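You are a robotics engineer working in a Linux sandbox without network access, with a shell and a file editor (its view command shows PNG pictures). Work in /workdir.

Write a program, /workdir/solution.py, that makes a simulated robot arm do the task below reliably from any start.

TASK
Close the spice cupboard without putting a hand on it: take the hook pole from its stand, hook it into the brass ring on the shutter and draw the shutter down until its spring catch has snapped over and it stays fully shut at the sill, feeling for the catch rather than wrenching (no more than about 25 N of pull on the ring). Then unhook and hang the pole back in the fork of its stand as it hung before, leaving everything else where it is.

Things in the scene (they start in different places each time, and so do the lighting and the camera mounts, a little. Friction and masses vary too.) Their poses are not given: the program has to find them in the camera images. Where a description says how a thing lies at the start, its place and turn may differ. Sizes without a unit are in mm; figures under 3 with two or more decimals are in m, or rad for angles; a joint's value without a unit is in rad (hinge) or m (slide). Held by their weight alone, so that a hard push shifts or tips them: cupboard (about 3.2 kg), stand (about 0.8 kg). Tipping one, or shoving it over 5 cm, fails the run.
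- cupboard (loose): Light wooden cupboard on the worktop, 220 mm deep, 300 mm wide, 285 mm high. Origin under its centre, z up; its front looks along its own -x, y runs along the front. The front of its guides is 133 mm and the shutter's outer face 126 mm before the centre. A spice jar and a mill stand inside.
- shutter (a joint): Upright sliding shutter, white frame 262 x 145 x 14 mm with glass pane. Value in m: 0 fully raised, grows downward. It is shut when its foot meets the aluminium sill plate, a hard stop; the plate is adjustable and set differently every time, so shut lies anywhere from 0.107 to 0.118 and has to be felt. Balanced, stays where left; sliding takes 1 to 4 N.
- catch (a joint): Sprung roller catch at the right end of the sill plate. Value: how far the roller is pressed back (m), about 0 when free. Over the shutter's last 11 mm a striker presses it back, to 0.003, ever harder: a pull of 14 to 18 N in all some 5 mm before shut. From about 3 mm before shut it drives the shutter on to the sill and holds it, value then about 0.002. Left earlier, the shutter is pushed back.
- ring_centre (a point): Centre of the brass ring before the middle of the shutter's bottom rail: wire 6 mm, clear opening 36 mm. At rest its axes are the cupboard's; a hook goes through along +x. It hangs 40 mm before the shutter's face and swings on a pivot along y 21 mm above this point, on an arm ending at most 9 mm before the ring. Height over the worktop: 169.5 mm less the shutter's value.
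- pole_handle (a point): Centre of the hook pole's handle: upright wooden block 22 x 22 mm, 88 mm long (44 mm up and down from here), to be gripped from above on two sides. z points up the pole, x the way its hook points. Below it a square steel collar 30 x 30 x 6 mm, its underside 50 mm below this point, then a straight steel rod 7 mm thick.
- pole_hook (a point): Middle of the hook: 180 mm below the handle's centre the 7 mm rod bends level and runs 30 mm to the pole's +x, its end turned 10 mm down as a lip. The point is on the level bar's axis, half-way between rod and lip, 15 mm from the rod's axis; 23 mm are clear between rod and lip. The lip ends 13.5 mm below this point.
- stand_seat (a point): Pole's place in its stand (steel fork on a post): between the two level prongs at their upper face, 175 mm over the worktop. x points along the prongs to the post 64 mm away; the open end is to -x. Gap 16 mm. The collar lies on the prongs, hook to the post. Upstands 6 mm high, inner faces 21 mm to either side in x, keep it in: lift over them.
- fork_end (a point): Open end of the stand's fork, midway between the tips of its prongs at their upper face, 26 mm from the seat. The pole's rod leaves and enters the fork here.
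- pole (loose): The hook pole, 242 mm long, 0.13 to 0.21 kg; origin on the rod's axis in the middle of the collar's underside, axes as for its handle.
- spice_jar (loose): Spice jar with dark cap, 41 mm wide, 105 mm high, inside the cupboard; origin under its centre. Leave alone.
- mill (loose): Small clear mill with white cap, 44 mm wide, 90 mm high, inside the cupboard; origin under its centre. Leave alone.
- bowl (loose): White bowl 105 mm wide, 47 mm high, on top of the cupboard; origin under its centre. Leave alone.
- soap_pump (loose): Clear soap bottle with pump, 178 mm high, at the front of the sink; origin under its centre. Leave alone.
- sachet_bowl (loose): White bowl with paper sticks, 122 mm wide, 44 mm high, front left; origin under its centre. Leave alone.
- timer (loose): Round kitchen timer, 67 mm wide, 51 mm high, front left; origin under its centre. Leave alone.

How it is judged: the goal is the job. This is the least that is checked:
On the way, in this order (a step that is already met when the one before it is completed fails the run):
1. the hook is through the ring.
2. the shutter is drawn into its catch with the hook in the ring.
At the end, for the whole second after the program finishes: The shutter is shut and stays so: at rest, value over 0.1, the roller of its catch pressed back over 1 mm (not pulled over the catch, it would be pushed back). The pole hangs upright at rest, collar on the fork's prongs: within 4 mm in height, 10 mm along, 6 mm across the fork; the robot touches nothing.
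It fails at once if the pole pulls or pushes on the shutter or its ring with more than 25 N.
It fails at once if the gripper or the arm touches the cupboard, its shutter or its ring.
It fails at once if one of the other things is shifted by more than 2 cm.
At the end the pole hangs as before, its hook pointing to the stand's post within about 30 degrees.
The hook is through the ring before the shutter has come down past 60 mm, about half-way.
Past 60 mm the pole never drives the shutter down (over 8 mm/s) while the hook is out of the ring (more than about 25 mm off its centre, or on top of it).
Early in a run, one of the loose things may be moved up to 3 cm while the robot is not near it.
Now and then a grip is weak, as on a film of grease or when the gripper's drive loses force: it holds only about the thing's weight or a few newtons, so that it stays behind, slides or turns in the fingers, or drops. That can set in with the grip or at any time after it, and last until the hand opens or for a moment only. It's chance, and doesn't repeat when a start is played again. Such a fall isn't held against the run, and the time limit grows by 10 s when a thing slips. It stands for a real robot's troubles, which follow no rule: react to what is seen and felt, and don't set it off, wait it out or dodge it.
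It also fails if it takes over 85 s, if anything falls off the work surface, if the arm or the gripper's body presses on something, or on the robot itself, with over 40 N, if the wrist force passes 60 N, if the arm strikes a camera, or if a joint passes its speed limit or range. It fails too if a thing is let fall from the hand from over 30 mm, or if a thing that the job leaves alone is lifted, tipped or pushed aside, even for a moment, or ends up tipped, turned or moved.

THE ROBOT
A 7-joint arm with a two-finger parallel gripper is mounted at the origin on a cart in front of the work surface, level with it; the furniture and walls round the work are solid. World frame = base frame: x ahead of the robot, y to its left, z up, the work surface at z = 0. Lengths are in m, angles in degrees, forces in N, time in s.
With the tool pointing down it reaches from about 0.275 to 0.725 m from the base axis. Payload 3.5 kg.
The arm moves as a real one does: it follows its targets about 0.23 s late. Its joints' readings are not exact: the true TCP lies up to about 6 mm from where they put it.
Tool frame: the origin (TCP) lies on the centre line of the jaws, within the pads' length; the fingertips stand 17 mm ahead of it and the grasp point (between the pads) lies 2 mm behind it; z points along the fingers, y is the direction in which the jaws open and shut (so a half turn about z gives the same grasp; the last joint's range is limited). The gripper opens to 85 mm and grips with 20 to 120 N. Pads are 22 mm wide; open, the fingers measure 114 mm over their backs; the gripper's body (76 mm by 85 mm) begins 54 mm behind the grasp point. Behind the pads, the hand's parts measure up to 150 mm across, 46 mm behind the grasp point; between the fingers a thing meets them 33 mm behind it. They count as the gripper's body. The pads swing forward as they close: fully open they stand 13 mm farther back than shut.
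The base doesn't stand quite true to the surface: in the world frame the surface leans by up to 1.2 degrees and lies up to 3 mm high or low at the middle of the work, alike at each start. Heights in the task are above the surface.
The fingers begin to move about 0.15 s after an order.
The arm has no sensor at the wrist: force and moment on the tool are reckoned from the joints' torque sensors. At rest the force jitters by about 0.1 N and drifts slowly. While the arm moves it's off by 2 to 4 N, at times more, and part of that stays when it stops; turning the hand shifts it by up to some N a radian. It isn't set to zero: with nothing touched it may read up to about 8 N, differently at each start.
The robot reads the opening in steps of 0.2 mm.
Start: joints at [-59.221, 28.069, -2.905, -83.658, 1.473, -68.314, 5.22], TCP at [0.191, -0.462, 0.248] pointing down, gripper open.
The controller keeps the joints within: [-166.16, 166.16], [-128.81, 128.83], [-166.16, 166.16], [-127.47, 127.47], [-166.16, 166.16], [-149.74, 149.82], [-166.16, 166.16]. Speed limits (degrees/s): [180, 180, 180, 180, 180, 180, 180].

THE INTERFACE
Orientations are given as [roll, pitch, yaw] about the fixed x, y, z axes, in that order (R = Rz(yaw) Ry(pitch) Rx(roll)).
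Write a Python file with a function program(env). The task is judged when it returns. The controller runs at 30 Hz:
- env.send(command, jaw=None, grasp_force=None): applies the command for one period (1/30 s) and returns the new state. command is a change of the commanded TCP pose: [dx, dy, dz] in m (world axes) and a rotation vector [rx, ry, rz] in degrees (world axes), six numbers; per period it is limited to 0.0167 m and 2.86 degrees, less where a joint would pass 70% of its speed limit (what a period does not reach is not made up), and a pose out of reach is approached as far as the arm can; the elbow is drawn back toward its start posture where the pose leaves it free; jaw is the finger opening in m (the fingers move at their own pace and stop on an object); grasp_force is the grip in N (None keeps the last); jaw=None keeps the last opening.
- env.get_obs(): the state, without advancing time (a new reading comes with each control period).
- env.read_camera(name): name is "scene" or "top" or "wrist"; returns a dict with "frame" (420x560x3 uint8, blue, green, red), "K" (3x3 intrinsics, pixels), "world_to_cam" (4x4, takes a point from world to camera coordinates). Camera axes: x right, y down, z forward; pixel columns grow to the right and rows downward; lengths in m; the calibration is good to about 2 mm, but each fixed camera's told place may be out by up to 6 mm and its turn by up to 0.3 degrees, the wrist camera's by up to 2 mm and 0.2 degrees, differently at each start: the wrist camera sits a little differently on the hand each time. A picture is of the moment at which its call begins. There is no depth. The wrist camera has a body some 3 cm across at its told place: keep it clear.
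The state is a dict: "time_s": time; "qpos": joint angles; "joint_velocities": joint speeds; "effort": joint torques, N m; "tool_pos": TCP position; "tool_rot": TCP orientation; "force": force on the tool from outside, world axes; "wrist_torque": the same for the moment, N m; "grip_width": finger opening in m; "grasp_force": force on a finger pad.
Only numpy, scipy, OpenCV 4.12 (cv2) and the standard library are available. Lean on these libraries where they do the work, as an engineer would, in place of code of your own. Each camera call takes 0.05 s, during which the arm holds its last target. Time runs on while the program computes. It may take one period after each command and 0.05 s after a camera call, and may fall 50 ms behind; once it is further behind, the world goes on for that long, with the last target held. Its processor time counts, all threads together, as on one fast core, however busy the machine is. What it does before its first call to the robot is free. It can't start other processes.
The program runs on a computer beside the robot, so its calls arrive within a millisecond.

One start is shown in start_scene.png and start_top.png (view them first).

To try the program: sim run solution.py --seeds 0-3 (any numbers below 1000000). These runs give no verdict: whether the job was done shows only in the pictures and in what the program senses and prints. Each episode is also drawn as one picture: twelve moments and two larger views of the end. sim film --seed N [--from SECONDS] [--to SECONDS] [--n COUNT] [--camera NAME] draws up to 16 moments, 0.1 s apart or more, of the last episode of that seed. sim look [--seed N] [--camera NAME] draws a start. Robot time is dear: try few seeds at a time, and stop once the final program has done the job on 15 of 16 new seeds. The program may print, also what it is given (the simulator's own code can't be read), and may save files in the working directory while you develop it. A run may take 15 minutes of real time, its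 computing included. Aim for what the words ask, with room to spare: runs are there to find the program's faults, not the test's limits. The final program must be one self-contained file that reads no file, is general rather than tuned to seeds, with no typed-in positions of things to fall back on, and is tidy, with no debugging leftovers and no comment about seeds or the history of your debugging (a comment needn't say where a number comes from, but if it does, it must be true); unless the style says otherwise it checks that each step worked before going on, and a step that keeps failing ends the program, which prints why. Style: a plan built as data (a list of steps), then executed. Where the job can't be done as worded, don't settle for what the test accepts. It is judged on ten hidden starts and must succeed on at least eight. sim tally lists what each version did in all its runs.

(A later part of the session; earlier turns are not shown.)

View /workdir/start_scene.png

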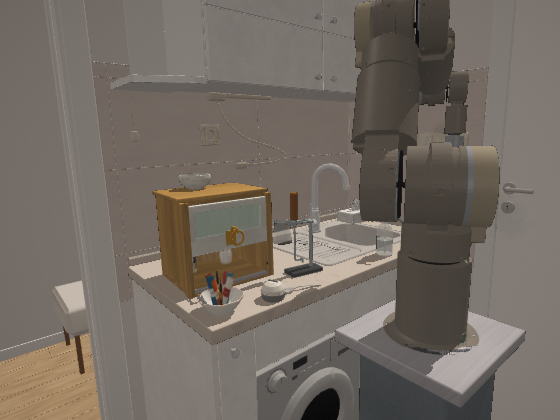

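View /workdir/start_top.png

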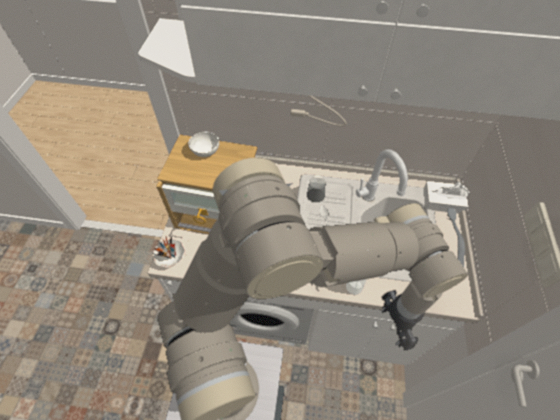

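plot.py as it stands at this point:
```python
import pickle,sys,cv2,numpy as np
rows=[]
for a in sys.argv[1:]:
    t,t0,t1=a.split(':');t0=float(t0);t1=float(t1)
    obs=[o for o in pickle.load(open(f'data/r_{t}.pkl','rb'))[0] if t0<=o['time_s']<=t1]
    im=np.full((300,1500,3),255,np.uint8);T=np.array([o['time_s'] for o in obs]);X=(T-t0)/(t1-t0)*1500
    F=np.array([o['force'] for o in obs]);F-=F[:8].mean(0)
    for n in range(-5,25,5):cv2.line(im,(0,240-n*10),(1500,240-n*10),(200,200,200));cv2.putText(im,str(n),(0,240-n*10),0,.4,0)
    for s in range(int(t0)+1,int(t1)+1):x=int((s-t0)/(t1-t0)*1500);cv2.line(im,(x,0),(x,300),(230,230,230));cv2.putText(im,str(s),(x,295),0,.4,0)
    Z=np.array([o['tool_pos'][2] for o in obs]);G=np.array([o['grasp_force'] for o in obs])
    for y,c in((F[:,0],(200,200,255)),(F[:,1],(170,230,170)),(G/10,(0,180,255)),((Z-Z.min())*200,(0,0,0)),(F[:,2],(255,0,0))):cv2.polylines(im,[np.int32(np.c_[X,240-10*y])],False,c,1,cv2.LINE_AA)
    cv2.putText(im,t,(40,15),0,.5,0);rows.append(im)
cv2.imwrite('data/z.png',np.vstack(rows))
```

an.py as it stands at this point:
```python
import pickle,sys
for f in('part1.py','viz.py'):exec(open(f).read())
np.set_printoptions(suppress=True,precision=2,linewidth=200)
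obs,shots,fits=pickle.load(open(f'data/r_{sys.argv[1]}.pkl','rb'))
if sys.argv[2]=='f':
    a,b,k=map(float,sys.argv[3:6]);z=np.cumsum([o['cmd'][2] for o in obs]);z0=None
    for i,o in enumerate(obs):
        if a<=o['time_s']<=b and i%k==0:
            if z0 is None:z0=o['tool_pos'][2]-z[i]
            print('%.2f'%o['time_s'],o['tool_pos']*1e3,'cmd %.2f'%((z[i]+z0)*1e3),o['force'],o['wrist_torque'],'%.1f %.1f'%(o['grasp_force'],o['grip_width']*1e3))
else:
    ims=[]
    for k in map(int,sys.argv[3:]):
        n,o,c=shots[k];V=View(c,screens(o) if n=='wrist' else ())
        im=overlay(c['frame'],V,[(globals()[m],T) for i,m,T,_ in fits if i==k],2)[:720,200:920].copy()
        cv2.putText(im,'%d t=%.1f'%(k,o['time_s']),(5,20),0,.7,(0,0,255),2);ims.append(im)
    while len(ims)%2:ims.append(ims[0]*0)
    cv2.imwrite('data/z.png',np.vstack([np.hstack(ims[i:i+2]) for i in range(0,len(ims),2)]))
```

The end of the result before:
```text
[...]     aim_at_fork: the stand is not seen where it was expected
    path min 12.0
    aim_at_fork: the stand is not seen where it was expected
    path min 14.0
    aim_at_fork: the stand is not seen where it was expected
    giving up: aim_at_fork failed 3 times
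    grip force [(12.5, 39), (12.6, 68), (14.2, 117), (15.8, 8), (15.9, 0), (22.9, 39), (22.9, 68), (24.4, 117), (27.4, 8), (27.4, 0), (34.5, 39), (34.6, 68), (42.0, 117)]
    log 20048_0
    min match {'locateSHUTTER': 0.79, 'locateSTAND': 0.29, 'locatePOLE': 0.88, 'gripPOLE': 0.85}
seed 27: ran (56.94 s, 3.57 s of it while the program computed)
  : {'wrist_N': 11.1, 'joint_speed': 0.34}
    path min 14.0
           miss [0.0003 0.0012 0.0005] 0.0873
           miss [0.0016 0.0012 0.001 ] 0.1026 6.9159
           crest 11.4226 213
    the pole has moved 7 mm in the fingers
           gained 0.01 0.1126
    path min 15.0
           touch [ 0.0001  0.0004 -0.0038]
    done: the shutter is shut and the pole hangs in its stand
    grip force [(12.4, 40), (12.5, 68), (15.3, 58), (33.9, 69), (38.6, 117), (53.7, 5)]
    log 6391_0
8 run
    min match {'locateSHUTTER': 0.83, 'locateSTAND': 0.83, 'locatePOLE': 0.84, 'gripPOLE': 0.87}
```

```bash
cd /workdir; awk '/^seed 26: /,/^seed 27: /' data/o1.txt | cut -c1-150; awk '/^seed 27: /,/^seed 20 dr/' data/o1.txt | grep -E "grip|^ +[0-9.]+ [a-z_]+$" | cut -c1-150;  awk '/^seed 24: /,/^seed 25: /' data/o1.txt | grep -E "grip"| cut -c1-150; python3 plot.py 20048_0:11:34 20048_0:33:56 20048_0:55:74 6391_0:12:34 6391_0:30:54
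```

View /workdir/data/z.png

```text
seed 26: ran (73.85 s, 5.32 s of it while the program computed)
  peaks (forces smoothed over 0.04 s; joint_speed as a share of its limit): {'wrist_N': 20.9, 'joint_speed': 0.37}
  printed:
    0.00 survey
       5.2 locate SHUTTER [559.5  51.  130.2] [ 0.1 -0.9 -1.8] d [-4.4  0.6  8.2] [ 0.1 -0.9  1.2] m 0.79
       5.2 locate STAND [500.2  50.1 170.9] [  0.8  -0.3 -73.8] d [ 0.1  1.9 -4.1] [ 0.8 -0.3 -1.8] m 0.94
    6.03 sight_pole
       9.6 locate STAND [501.9  52.2 174.8] [  0.9  -0.4 -73.9] d [-1.6  2.2  3.9] [ 0.  -0.1 -0.1] m 0.85
       9.6 locate POLE [503.2  53.1 174.8] [  1.   -0.8 -73.9] d [-0.4 -0.5 -0. ] [ 0.1 -0.4 -0. ] m 0.88
    9.91 grasp
       12.7 grip POLE [503.5  52.7 174.3] [  0.9  -0.5 -73.7] d [ 0.8  0.4 -0.3] [-0.1  0.2  0.2] m 0.98
    12.88 lift
       13.9 grip POLE [502.2  51.7 193. ] [  0.9  -0.6 -74. ] d [ 0.6 -0.   4. ] [-0.  -0.2 -0.1] m 0.94
    the pole has moved 4 mm in the fingers
    lift: the pole has stayed behind
           touch [0.     0.0003 0.0035]
    17.62 sight_pole
       20.2 locate STAND [501.9  52.4 176.2] [  0.9  -0.4 -74. ] d [-0.2  0.2  1.4] [ 0.  -0.1 -0.2] m 0.83
       20.2 locate POLE [502.8  53.1 175.9] [  0.9  -0.8 -74.3] d [-0.5  1.  -0.3] [ 0.1 -0.3 -0.2] m 0.88
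    20.52 grasp
       23.1 grip POLE [503.6  52.9 177.7] [  0.8  -0.8 -74.4] d [0.1 0.4 1.7] [-0.2  0.  -0.1] m 0.95
    23.27 lift
       24.2 grip POLE [501.5  52.8 185.7] [  0.9  -0.3 -74. ] d [-0.5  0.1 -4. ] [0.  0.1 0.1] m 0.99
    the pole has moved 4 mm in the fingers
    lift: the pole has stayed behind
           touch [ 0.0004  0.0003 -0.0024]
    29.22 sight_pole
       31.8 locate STAND [501.8  52.4 176.4] [  0.9  -0.5 -73.9] d [-0.  -0.1  0.2] [ 0.  -0.   0.1] m 0.84
       31.8 locate POLE [503.   52.4 176.1] [  1.   -0.7 -74.9] d [ 0.2 -0.9 -0.3] [ 0.1 -0.2  5.1] m 0.88
    32.11 grasp
       34.7 grip POLE [503.9  52.1 176.9] [  0.8  -0.9 -74.9] d [0.2 0.4 0.7] [-0.2 -0.2 -0. ] m 0.94
    34.88 lift
       35.9 grip POLE [501.4  52.3 190.1] [  0.8  -0.5 -74. ] d [ 0.1 -0.   0.2] [-0.  -0.  -0.1] m 0.95
       37.7 grip POLE [499.9  53.1 291.1] [  0.9  -0.2 -74.1] d [-0.1  0.   0.6] [ 0.   0.3 -0.1] m 0.94
       37.7 locate STAND [501.8  52.6 176.3] [  0.9  -0.5 -73.9] d [-0.2  0.  -0.2] [-0.  -0.1  0.1] m 0.97
    38.00 leave_fork
           room [0.0112 0.0126 0.0142 0.015  0.015  0.015  0.015  0.015 ]
    39.57 aim_at_ring
           path [-0.075  0.     0.   ] [14. 13. 13. 15. 18. 22. 26. 29. 31. 31. 32. 30. 25. 21. 16. 14.]
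       41.7 grip POLE [472.4  52.9 259.3] [ 0.1 -1.4 -1.5] d [-0.1  0.  -4.7] [ 0.  -0.5  0.4] m 0.93
    the pole has moved 5 mm in the fingers
       42.0 locate SHUTTER [559.4  51.1 129.1] [-0.2 -1.  -1.8] d [-0.1  0.1 -1.1] [-0.3 -0.1 -0. ] m 0.93
       43.4 grip POLE [504.7  52.8 264.2] [-0.3 -0.1 -2. ] d [-0.6 -0.   1. ] [ 0.   0.9 -0.1] m 0.95
       43.4 locate SHUTTER [559.2  50.9 130.1] [-0.3 -1.  -1.8] d [-0.2 -0.2  1. ] [-0.1 -0.1  0. ] m 0.86
    43.62 hook_in
       45.1 grip POLE [539.8  53.1 266.2] [-0.4 -2.5 -1.7] d [ 1.3 -0.1  1.5] [-0.2 -1.5  0.1] m 0.86
    the pole has moved 5 mm in the fingers
    45.33 draw_down
       48.0 grip POLE [540.2  51.9 200.7] [-0.2 -1.  -1.5] d [0.1 0.1 0.4] [0.1 0.  0.3] m 0.91
       48.0 locate SHUTTER [560.9  50.1  81.7] [-0.3 -1.7 -1.8] d [ 0.9 -0.5 -3.8] [-0.  -0.7 -0. ] m 0.88
           miss [0.0008 0.0005 0.004 ] 0.0901
    48.27 meet_catch
       51.7 grip POLE [541.3  51.7 182.8] [-0.3 -1.  -1.6] d [-0.2 -0.   0.1] [-0.   0.1 -0. ] m 0.85
       51.7 locate SHUTTER [561.   49.8  64.7] [-0.4 -1.6 -1.8] d [-0.4 -0.2 -3.1] [-0.   0.1 -0. ] m 0.85
           miss [0.0016 0.0005 0.0031] 0.1071 7.2315
    51.90 pull_over_catch
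           crest 17.514 31
    52.90 ease_off
       54.2 grip POLE [541.9  51.7 201.2] [-0.2 -1.2 -1.8] d [ 0.2 -0.   0.5] [ 0.  -0.  -0.2] m 0.87
       54.2 locate SHUTTER [561.4  50.   64.9] [-0.3 -1.8 -1.8] d [ 0.4  0.2 -1.9] [ 0.  -0.2  0. ] m 0.90
           gained -0.0001 0.1069
    ease_off: the shutter has not stayed shut
    54.38 hook_in
       55.2 grip POLE [538.8  51.4 199.1] [-0.3 -1.4 -1.5] d [-0.7  0.1 -0.4] [0.1 0.4 0.4] m 0.89
    55.38 draw_down
    55.38 meet_catch
       58.5 grip POLE [539.4  51.5 179.4] [-0.2 -1.4 -1.4] d [-0.6  0.1 -3.6] [0.1 0.2 0. ] m 0.89
       58.5 locate SHUTTER [561.   49.9  65. ] [-0.3 -1.6 -1.8] d [-0.4 -0.2  0.4] [-0.   0.2 -0. ] m 0.87
           miss [-0.0004  0.0003 -0.0005] 0.1068 9.0156
    58.74 pull_over_catch
           crest 17.6759 31
    59.74 ease_off
       61.0 grip POLE [540.2  51.6 197.7] [-0.2 -1.7 -1.5] d [ 0.6 -0.1  0.3] [-0.1 -0.2 -0.1] m 0.91
       61.0 locate SHUTTER [561.4  49.9  55.6] [-0.4 -1.7 -1.8] d [ 0.1  0.1 -7.5] [-0.  -0.2  0. ] m 0.88
           gained 0.0094 0.1162
    61.23 unhook
       62.1 grip POLE [539.   51.6 190.7] [-0.3 -1.4 -1.6] d [-0.5  0.1  0.2] [0.1 0.4 0.2] m 0.93
       63.8 grip POLE [506.3  52.5 189.9] [-0.4 -1.6 -2.5] d [ 0.2 -0.1  0.9] [-0.   0.2 -0.7] m 0.95
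    65.51 aim_at_fork
           room [0.0112 0.0126 0.0142 0.015  0.015  0.015  0.015  0.015 ]
           path [-0.025  0.08   0.   ] [ 7.  7.  7.  6. 11. 21. 29. 31. 29. 26. 23. 19. 16. 15. 15. 15.]
       67.8 grip POLE [487.9  94.2 292. ] [  0.7  -1.2 -73.6] d [0.3 0.  1.8] [-0.1 -0.6  0.3] m 0.95
       67.8 locate STAND [487.1  66.5 175.9] [  0.9  -0.4 -70.9] d [-17.5 -10.3  -0. ] [0.1 0.2 3. ] m 0.29
    aim_at_fork: the stand is not seen where it was expected
    68.06 aim_at_fork
           room [0.0112 0.0126 0.0142 0.015  0.015  0.015  0.015  0.015 ]
           path [-0.025  0.08   0.   ] [12. 12. 12. 13. 17. 23. 28. 30. 31. 28. 24. 19. 15. 14. 14. 14.]
       69.9 grip POLE [488.1  94.5 290.6] [  0.9  -0.4 -74. ] d [ 0.1 -0.   0.8] [ 0.   0.1 -0.2] m 0.96
       69.9 locate STAND [485.5  72.  175.8] [  1.   -0.7 -71.2] d [-23.2 -10.3  -0.1] [ 0.1 -0.1  2.7] m 0.33
    aim_at_fork: the stand is not seen where it was expected
    70.17 aim_at_fork
           room [0.0112 0.0126 0.0142 0.015  0.015  0.015  0.015  0.015 ]
           path [-0.025  0.08   0.   ] [14. 14. 14. 15. 20. 25. 29. 32. 32. 29. 25. 20. 15. 14. 14. 14.]
       72.2 grip POLE [487.9  94.4 290.2] [  0.9  -0.5 -73.8] d [ 0.1 -0.   0.3] [-0.   0.   0.1] m 0.96
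       72.2 locate STAND [510.   60.6 176.4] [  1.1  -0.3 -76.7] d [-5.4 10.1  0. ] [ 0.2  0.2 -2.8] m 0.46
    aim_at_fork: the stand is not seen where it was expected
    giving up: aim_at_fork failed 3 times
    grip force [(12.5, 39), (12.6, 68), (14.2, 117), (15.8, 8), (15.9, 0), (22.9, 39), (22.9, 68), (24.4, 117), (27.4, 8), (27.4, 0), (34.5, 39), (34.
    log 20048_0
seed 27: ran (56.94 s, 3.57 s of it while the program computed)
    0.00 survey
    6.01 sight_pole
    10.15 grasp
       12.6 grip POLE [472.6 -17.4 173.1] [   1.    -0.2 -102.5] d [-0.1 -0.8  0.4] [0.  0.3 0.4] m 0.98
    12.79 lift
       13.8 grip POLE [471.9 -18.4 185.9] [   0.9    0.1 -106.2] d [ 0.  -0.1  0.1] [-0.   0.   0.2] m 0.99
       15.7 grip POLE [470.3 -18.1 286.7] [   0.9    0.2 -106.8] d [ 0.1 -0.2  0.4] [-0.1  0.1 -0.4] m 0.99
    15.88 leave_fork
    17.35 aim_at_ring
       20.2 grip POLE [467.6 106.5 264.6] [-0.7 -1.6 11.3] d [ 0.2  0.  -0.2] [-0.  -0.2  0.1] m 1.00
       21.9 grip POLE [500.6 114.1 263.6] [-0.8 -1.  10.7] d [-0.1  0.  -0. ] [ 0.   0.  -0.1] m 1.00
    22.10 hook_in
       23.7 grip POLE [534.4 120.2 264.4] [-0.8 -1.3 11.4] d [ 0.4 -0.  -0.1] [ 0.  -0.3  0.7] m 0.97
    23.90 draw_down
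       26.7 grip POLE [534.8 120.9 196. ] [-0.8 -0.9 10.5] d [-0.  -0.1  0.1] [-0.1  0.  -0.2] m 0.97
    26.93 meet_catch
       30.0 grip POLE [536.3 120.9 181.2] [-0.8 -1.9 10.4] d [1.2 0.  1.6] [ 0.  -0.9 -0.1] m 0.96
    30.21 pull_over_catch
    37.27 ease_off
       38.4 grip POLE [533.3 120.6 185.5] [-0.7 -2.3  9.6] d [-2.7  0.3  6.3] [ 0.  -0.4 -0.8] m 0.87
    38.65 unhook
       39.4 grip POLE [534.6 119.4 189.6] [-0.6 -0.  10.9] d [-0.4  0.  -0.4] [0.2 1.  0.2] m 0.87
       41.1 grip POLE [501.6 113.3 188.7] [-1.  -2.  10.6] d [ 0.1  0.1 -0.3] [-0.2 -1.  -0.2] m 0.92
    42.78 aim_at_fork
       45.6 grip POLE [482.4  21.6 287.3] [   0.9    0.1 -105.9] d [ 0.1 -0.2  0.4] [-0.   0.   0.5] m 0.87
    45.90 enter_fork
       47.3 grip POLE [471.1 -18.3 286.1] [   0.8   -0.2 -106.8] d [-0.   0.1 -0.5] [ 0.  -0.3 -0.4] m 0.88
    47.53 set_down
       49.7 grip POLE [472.  -18.9 186.9] [   0.9    0.2 -106.3] d [ 0.1 -0.1  0.1] [-0.1  0.2  0.2] m 0.87
    53.54 let_go
    55.51 check_hanging
    grip force [(12.4, 40), (12.5, 68), (15.3, 58), (33.9, 69), (38.6, 117), (53.7, 5)]
       12.9 grip POLE [541.1 -11.8 174.2] [  1.   -0.2 -98.1] d [-0.   1.5  0.9] [-0.2  0.1 -0.2] m 0.97
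       14.2 grip POLE [539.6 -14.4 185.9] [   1.1   -0.1 -100.2] d [-0.4  0.1 -0.9] [ 0.  -0.1  0.1] m 0.97
       16.0 grip POLE [537.6 -14.8 287.5] [   1.1   -0.  -100.3] d [ 0.2 -0.   0.4] [0. 0. 0.] m 0.98
       21.1 grip POLE [391.3 237.9 262.8] [ -0.4  -2.1 -10.8] d [-0.1 -0.1 -1.3] [-0.1 -0.5  0.2] m 0.97
       22.7 grip POLE [424.5 232.2 262.4] [ -0.2  -1.  -11.2] d [0.1 0.  0.6] [ 0.   0.2 -0. ] m 0.96
       24.6 grip POLE [458.6 224.  262.4] [ -0.3  -1.5 -10.7] d [ 0.   0.  -0.5] [ 0.  -0.2  0.4] m 0.90
       27.6 grip POLE [458.5 225.4 195.1] [ -0.2  -0.4 -11.7] d [-0.1 -0.1  1.4] [-0.1  0.7 -0.6] m 0.96
       31.9 grip POLE [460.4 224.8 171.8] [ -0.3  -1.7 -11.5] d [ 0.9 -0.1 -1.4] [-0.1 -1.3  0.2] m 0.94
       36.3 grip POLE [459.3 225.  182.2] [ -0.3  -1.2 -11.2] d [-0.3  0.   0.5] [0.1 0.5 0.2] m 0.90
       38.0 grip POLE [425.7 229.9 182.6] [ -0.1  -1.1 -11.3] d [-0.4  0.   0.4] [ 0.1  0.4 -0.2] m 0.96
       43.0 grip POLE [545.9  27.8 288.9] [   1.     0.2 -100.5] d [ 0.3 -0.1  1.4] [0.1 0.4 0.1] m 0.93
       44.7 grip POLE [539.1 -14.  286.8] [   1.    -0.1 -100.6] d [-0.2  0.1 -0.6] [-0.  -0.1 -0.1] m 0.95
       47.1 grip POLE [539.8 -15.1 187.6] [   1.    -0.1 -100.4] d [0.  0.  0.2] [0. 0. 0.] m 0.96
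    grip force [(12.8, 39), (12.8, 68), (32.1, 117), (49.8, 7), (49.8, 0)]
```

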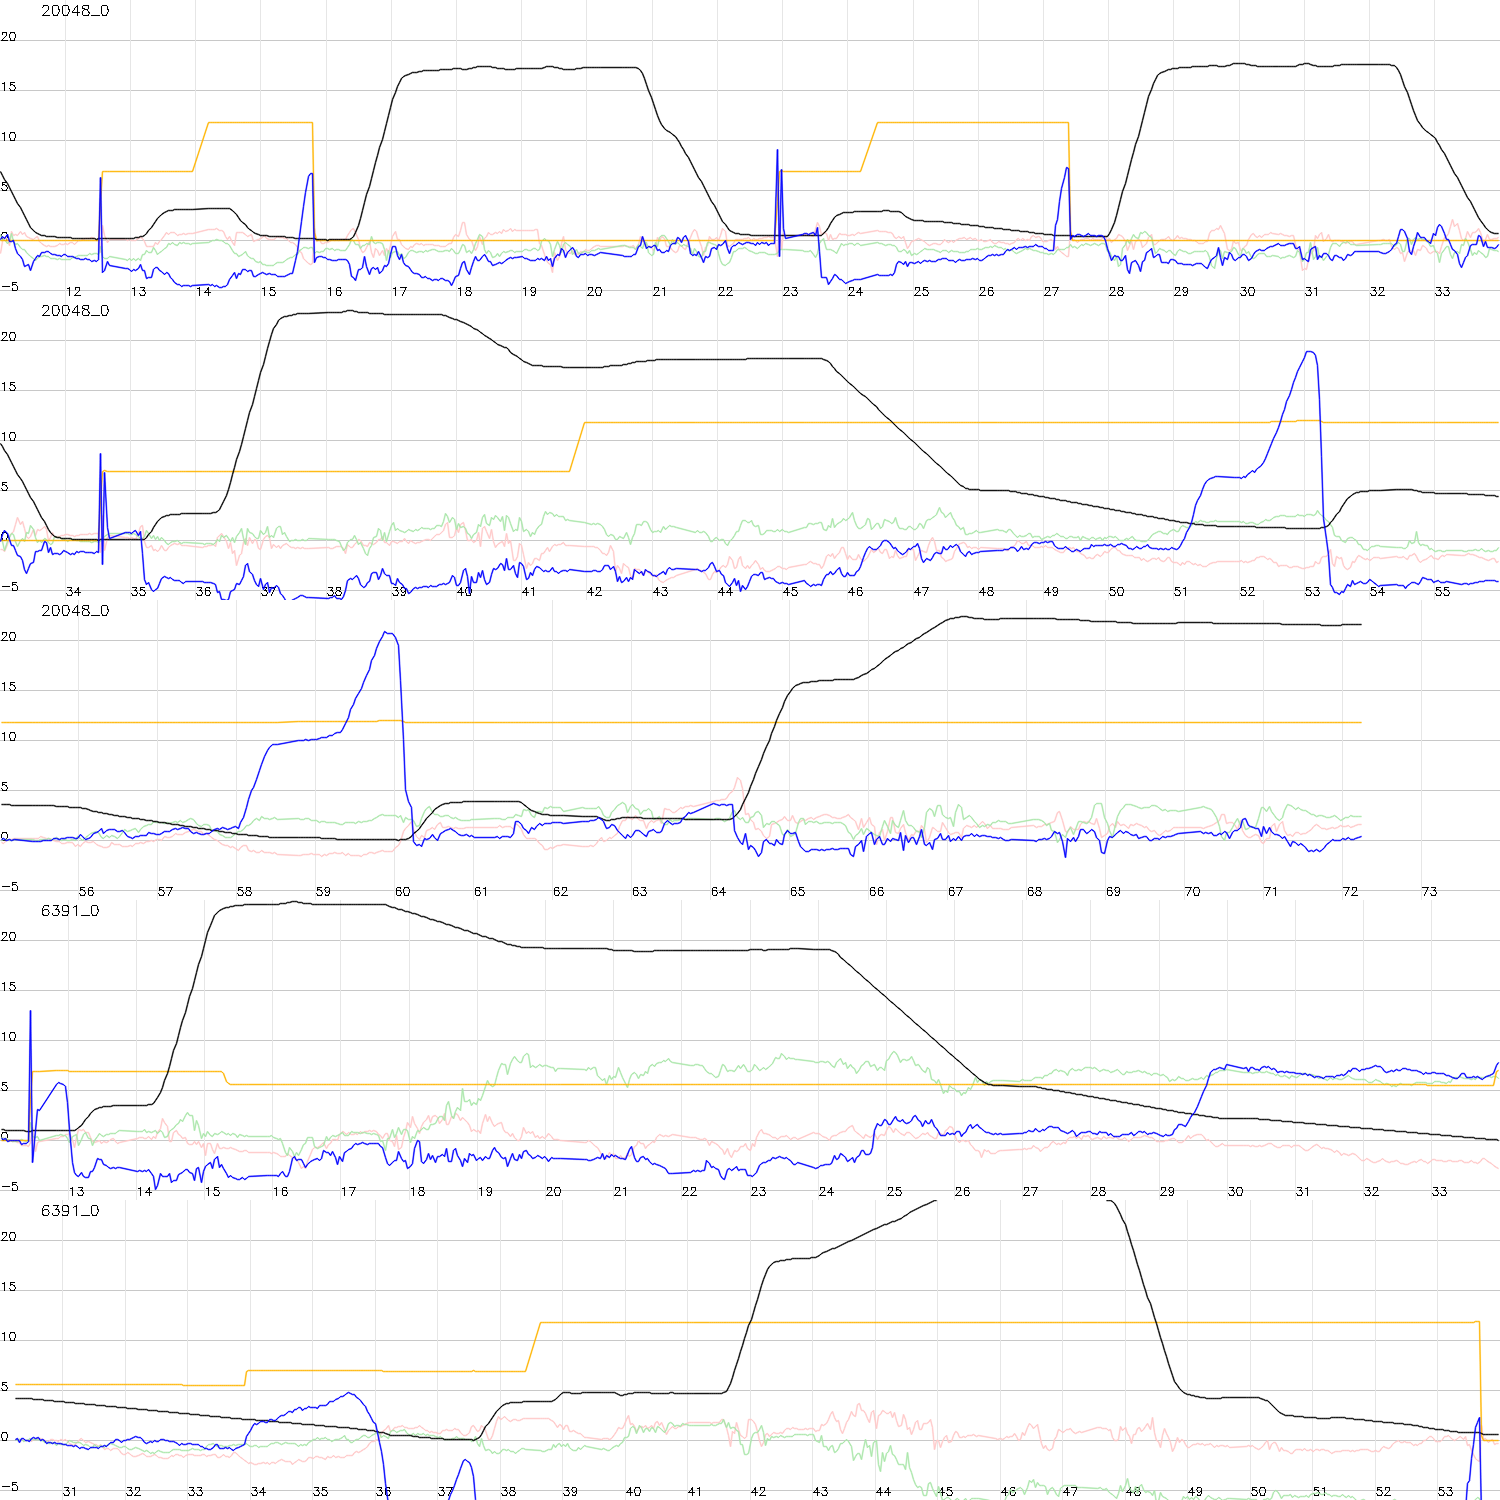

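```bash
cd /workdir; python3 - <<'E'
import pickle
obs,shots,fits=pickle.load(open('data/r_20048_0.pkl','rb'))
print([(i,round(s[1]['time_s'],1)) for i,s in enumerate(shots)])
E
python3 an.py 20048_0 i 1 2 5 6 19 23; sim look --seed 26
```

View /workdir/data/z.png

View /workdir/pics/look_26.png

```text
[(0, 3.4), (1, 3.4), (2, 5.3), (3, 8.1), (4, 9.7), (5, 12.7), (6, 14.0), (7, 19.0), (8, 20.3), (9, 23.1), (10, 24.2), (11, 30.6), (12, 31.9), (13, 34.7), (14, 35.9), (15, 37.8), (16, 41.8), (17, 43.4), (18, 45.1), (19, 48.1), (20, 51.7), (21, 54.2), (22, 55.2), (23, 58.6), (24, 61.1), (25, 62.2), (26, 63.8), (27, 67.9), (28, 70.0), (29, 72.3)]
picture: /workdir/pics/look_13.png
```

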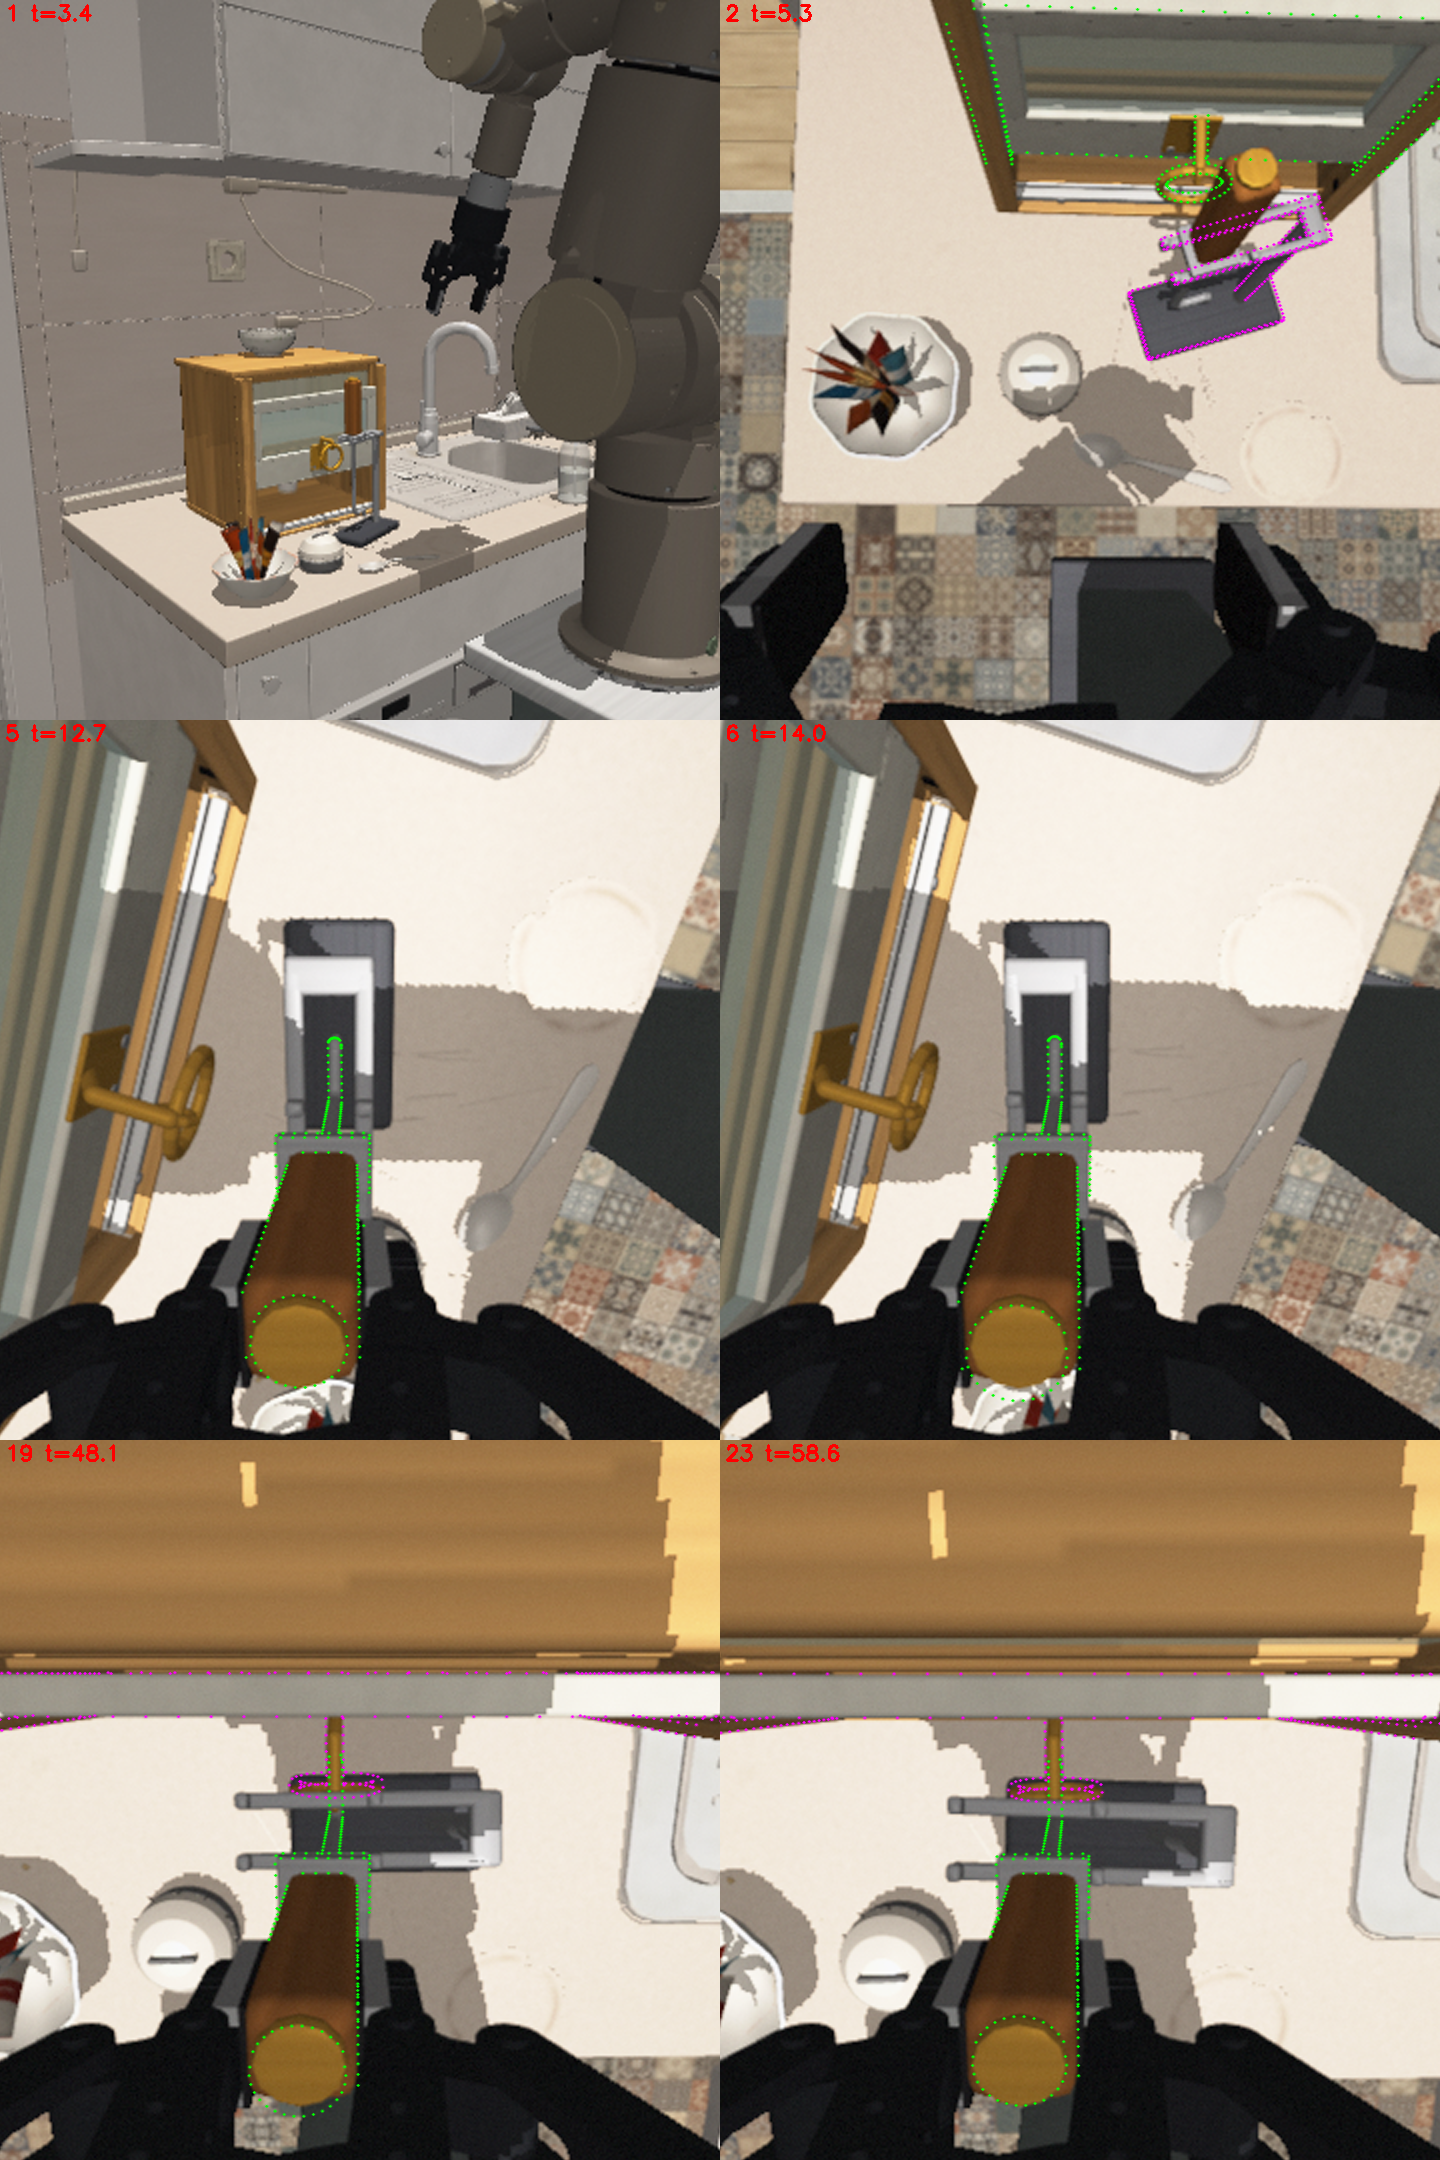

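```text
The path /workdir/pics/look_26.png does not exist. Please provide a valid path.
```

```bash
cd /workdir; mkdir -p looks; time (for s in $(seq 100 199); do p=$(sim look --seed $s | awk '{print $2}'); mv $p looks/$s.png; done); cp pics/look_13.png looks/26.png; cp pics/look_6.png looks/6.png; cp pics/look_2.png looks/2.png
cat > scan.py <<'E'
import cv2,numpy as np,glob
out=[]
for f in glob.glob('looks/*.png'):
    im=cv2.imread(f);b,g,r=cv2.split(np.log(cv2.GaussianBlur(np.float32(im),(0,0),.6)+8))
    y=cv2.blur(2*g-r-b,(11,15));y[:195]=0;y[262:]=0;y[:,:200]=0;y[:,330:]=0
    h=cv2.blur(r-g,(5,25));h[:170]=0;h[225:]=0;h[:,:240]=0;h[:,360:]=0
    p=cv2.minMaxLoc(y)[3];q=cv2.minMaxLoc(h)[3];out.append((q[0]-p[0],q[1]-p[1],int(f[6:-4]),p))
out.sort();print([(o[2],o[0]) for o in out])
ims=[]
for d,_,s,p in out[:20]:
    im=cv2.resize(cv2.imread(f'looks/{s}.png')[p[1]-70:p[1]+70,p[0]-60:p[0]+80],(340,340),interpolation=cv2.INTER_CUBIC);cv2.putText(im,str(s),(5,20),0,.7,(0,0,255),2);ims.append(im)
cv2.imwrite('data/z.png',np.vstack([np.hstack(ims[i:i+5]) for i in range(0,20,5)]))
E
python3 scan.py
```

View /workdir/data/z.png

```text
[(26, 16), (116, 17), (196, 24), (180, 26), (130, 27), (104, 27), (188, 28), (110, 28), (121, 30), (6, 30), (123, 30), (125, 30), (120, 31), (146, 32), (158, 33), (160, 35), (173, 37), (134, 37), (132, 38), (139, 39), (178, 40), (151, 40), (138, 42), (191, 42), (199, 42), (124, 43), (189, 43), (101, 44), (193, 45), (142, 46), (113, 46), (198, 46), (109, 49), (148, 50), (161, 50), (103, 52), (131, 54), (119, 54), (187, 54), (170, 54), (140, 55), (118, 55), (150, 55), (179, 55), (111, 56), (2, 57), (108, 57), (156, 57), (159, 57), (186, 57), (137, 57), (153, 58), (144, 58), (174, 59), (185, 59), (147, 59), (163, 59), (197, 60), (129, 60), (145, 60), (128, 60), (100, 62), (122, 62), (195, 62), (143, 63), (133, 64), (182, 65), (117, 65), (192, 66), (190, 67), (127, 67), (105, 68), (126, 68), (157, 69), (155, 71), (167, 73), (154, 74), (152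, 74), (172, 75), (184, 78), (106, 78), (112, 78), (102, 80), (171, 80), (168, 81), (181, 82), (166, 83), (183, 85), (135, 85), (169, 86), (115, 87), (107, 88), (176, 92), (165, 94), (175, 94), (177, 94), (141, 96), (136, 97), (164, 101), (162, 103), (194, 105), (114, 109), (149, 116)]

real	4m46.998s
user	0m2.691s
sys	0m0.684s
```

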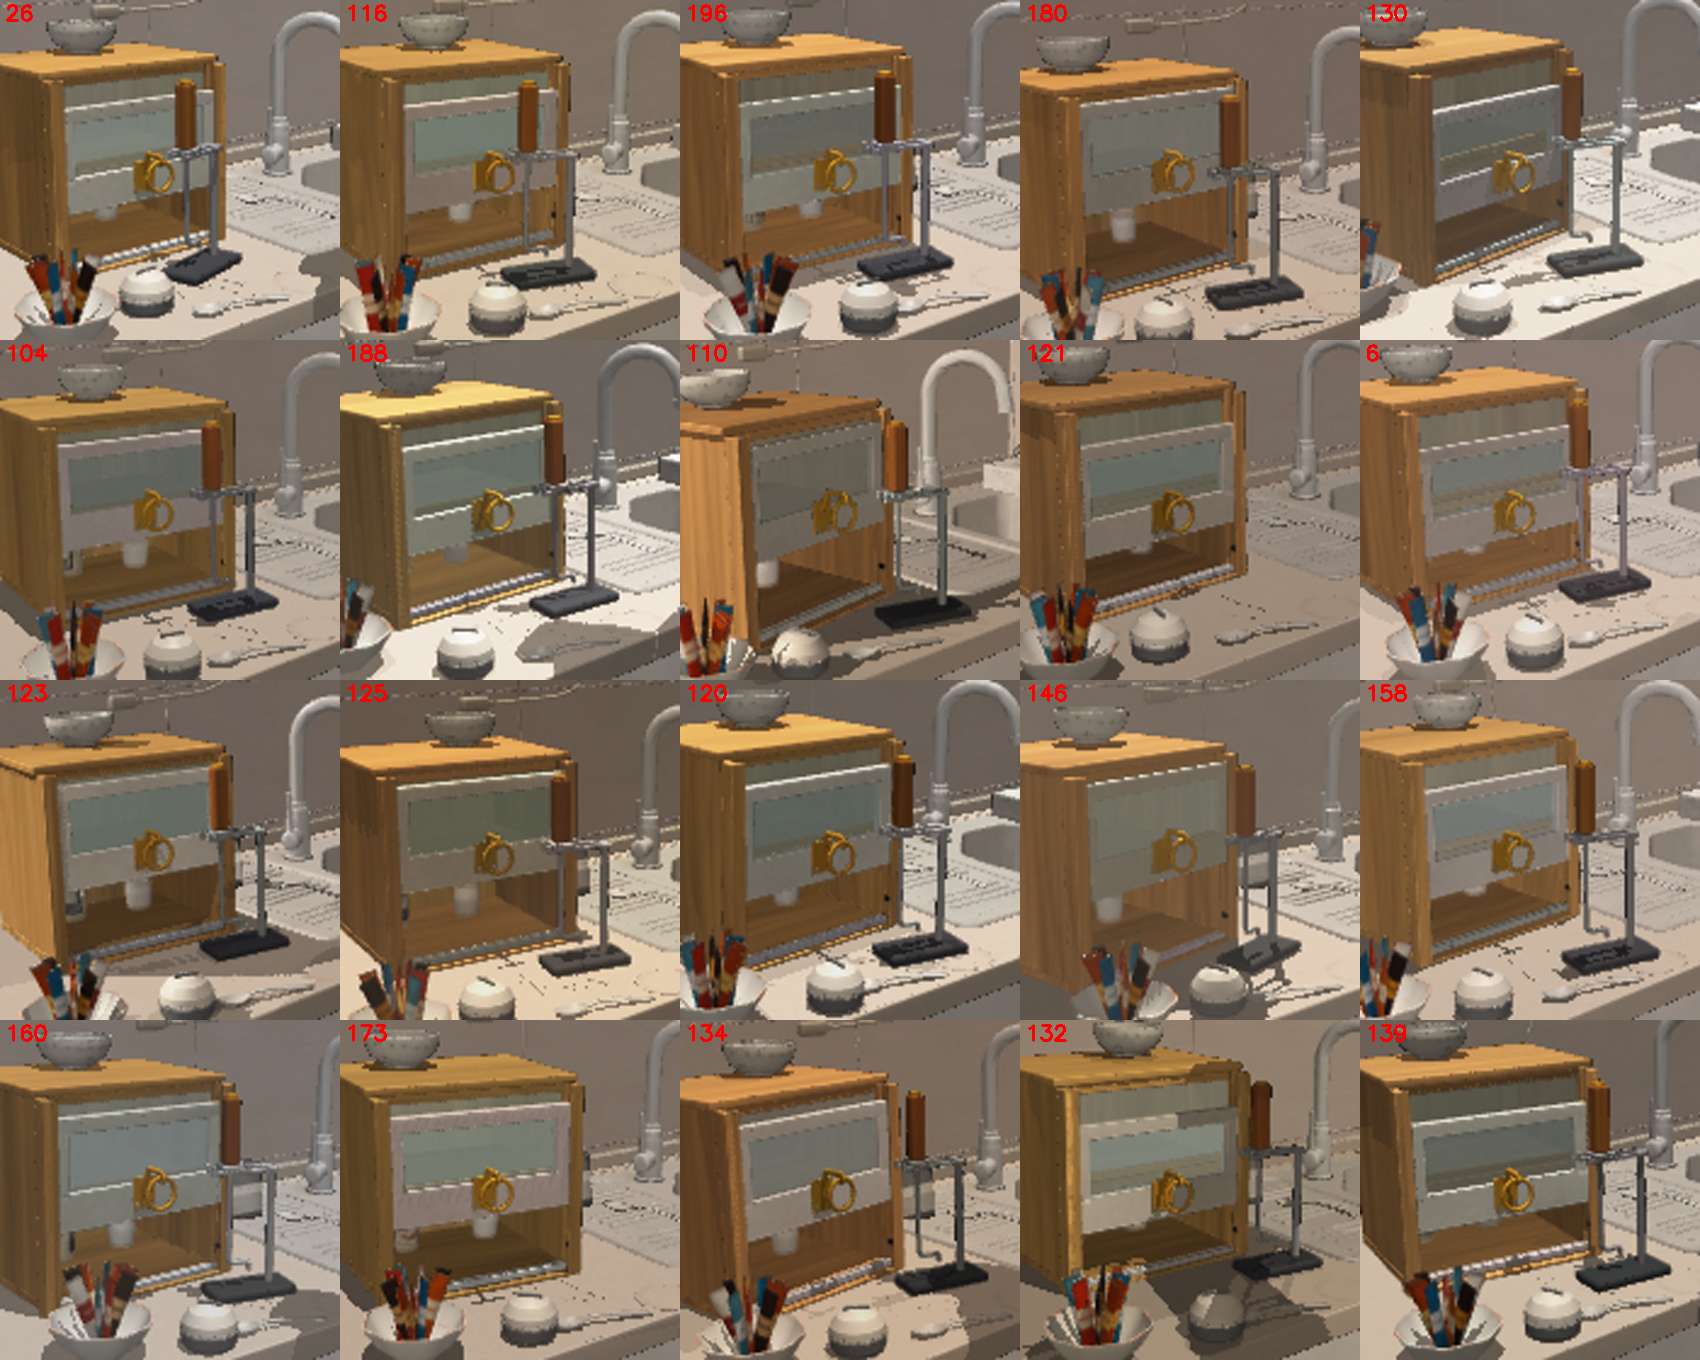

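```bash
cd /workdir; python3 - <<'E'
import cv2,numpy as np
S=[121,173,149,114,194,162,164,136,141,177,175,165]
ims=[]
for s in S:
    im=cv2.resize(cv2.imread(f'looks/{s}.png')[140:330,140:440],None,fx=1.8,fy=1.8,interpolation=cv2.INTER_CUBIC);cv2.putText(im,str(s),(5,20),0,.7,(0,0,255),2);ims.append(im)
cv2.imwrite('data/z.png',np.vstack([np.hstack(ims[i:i+3]) for i in range(0,12,3)]))
E
```

View /workdir/data/z.png

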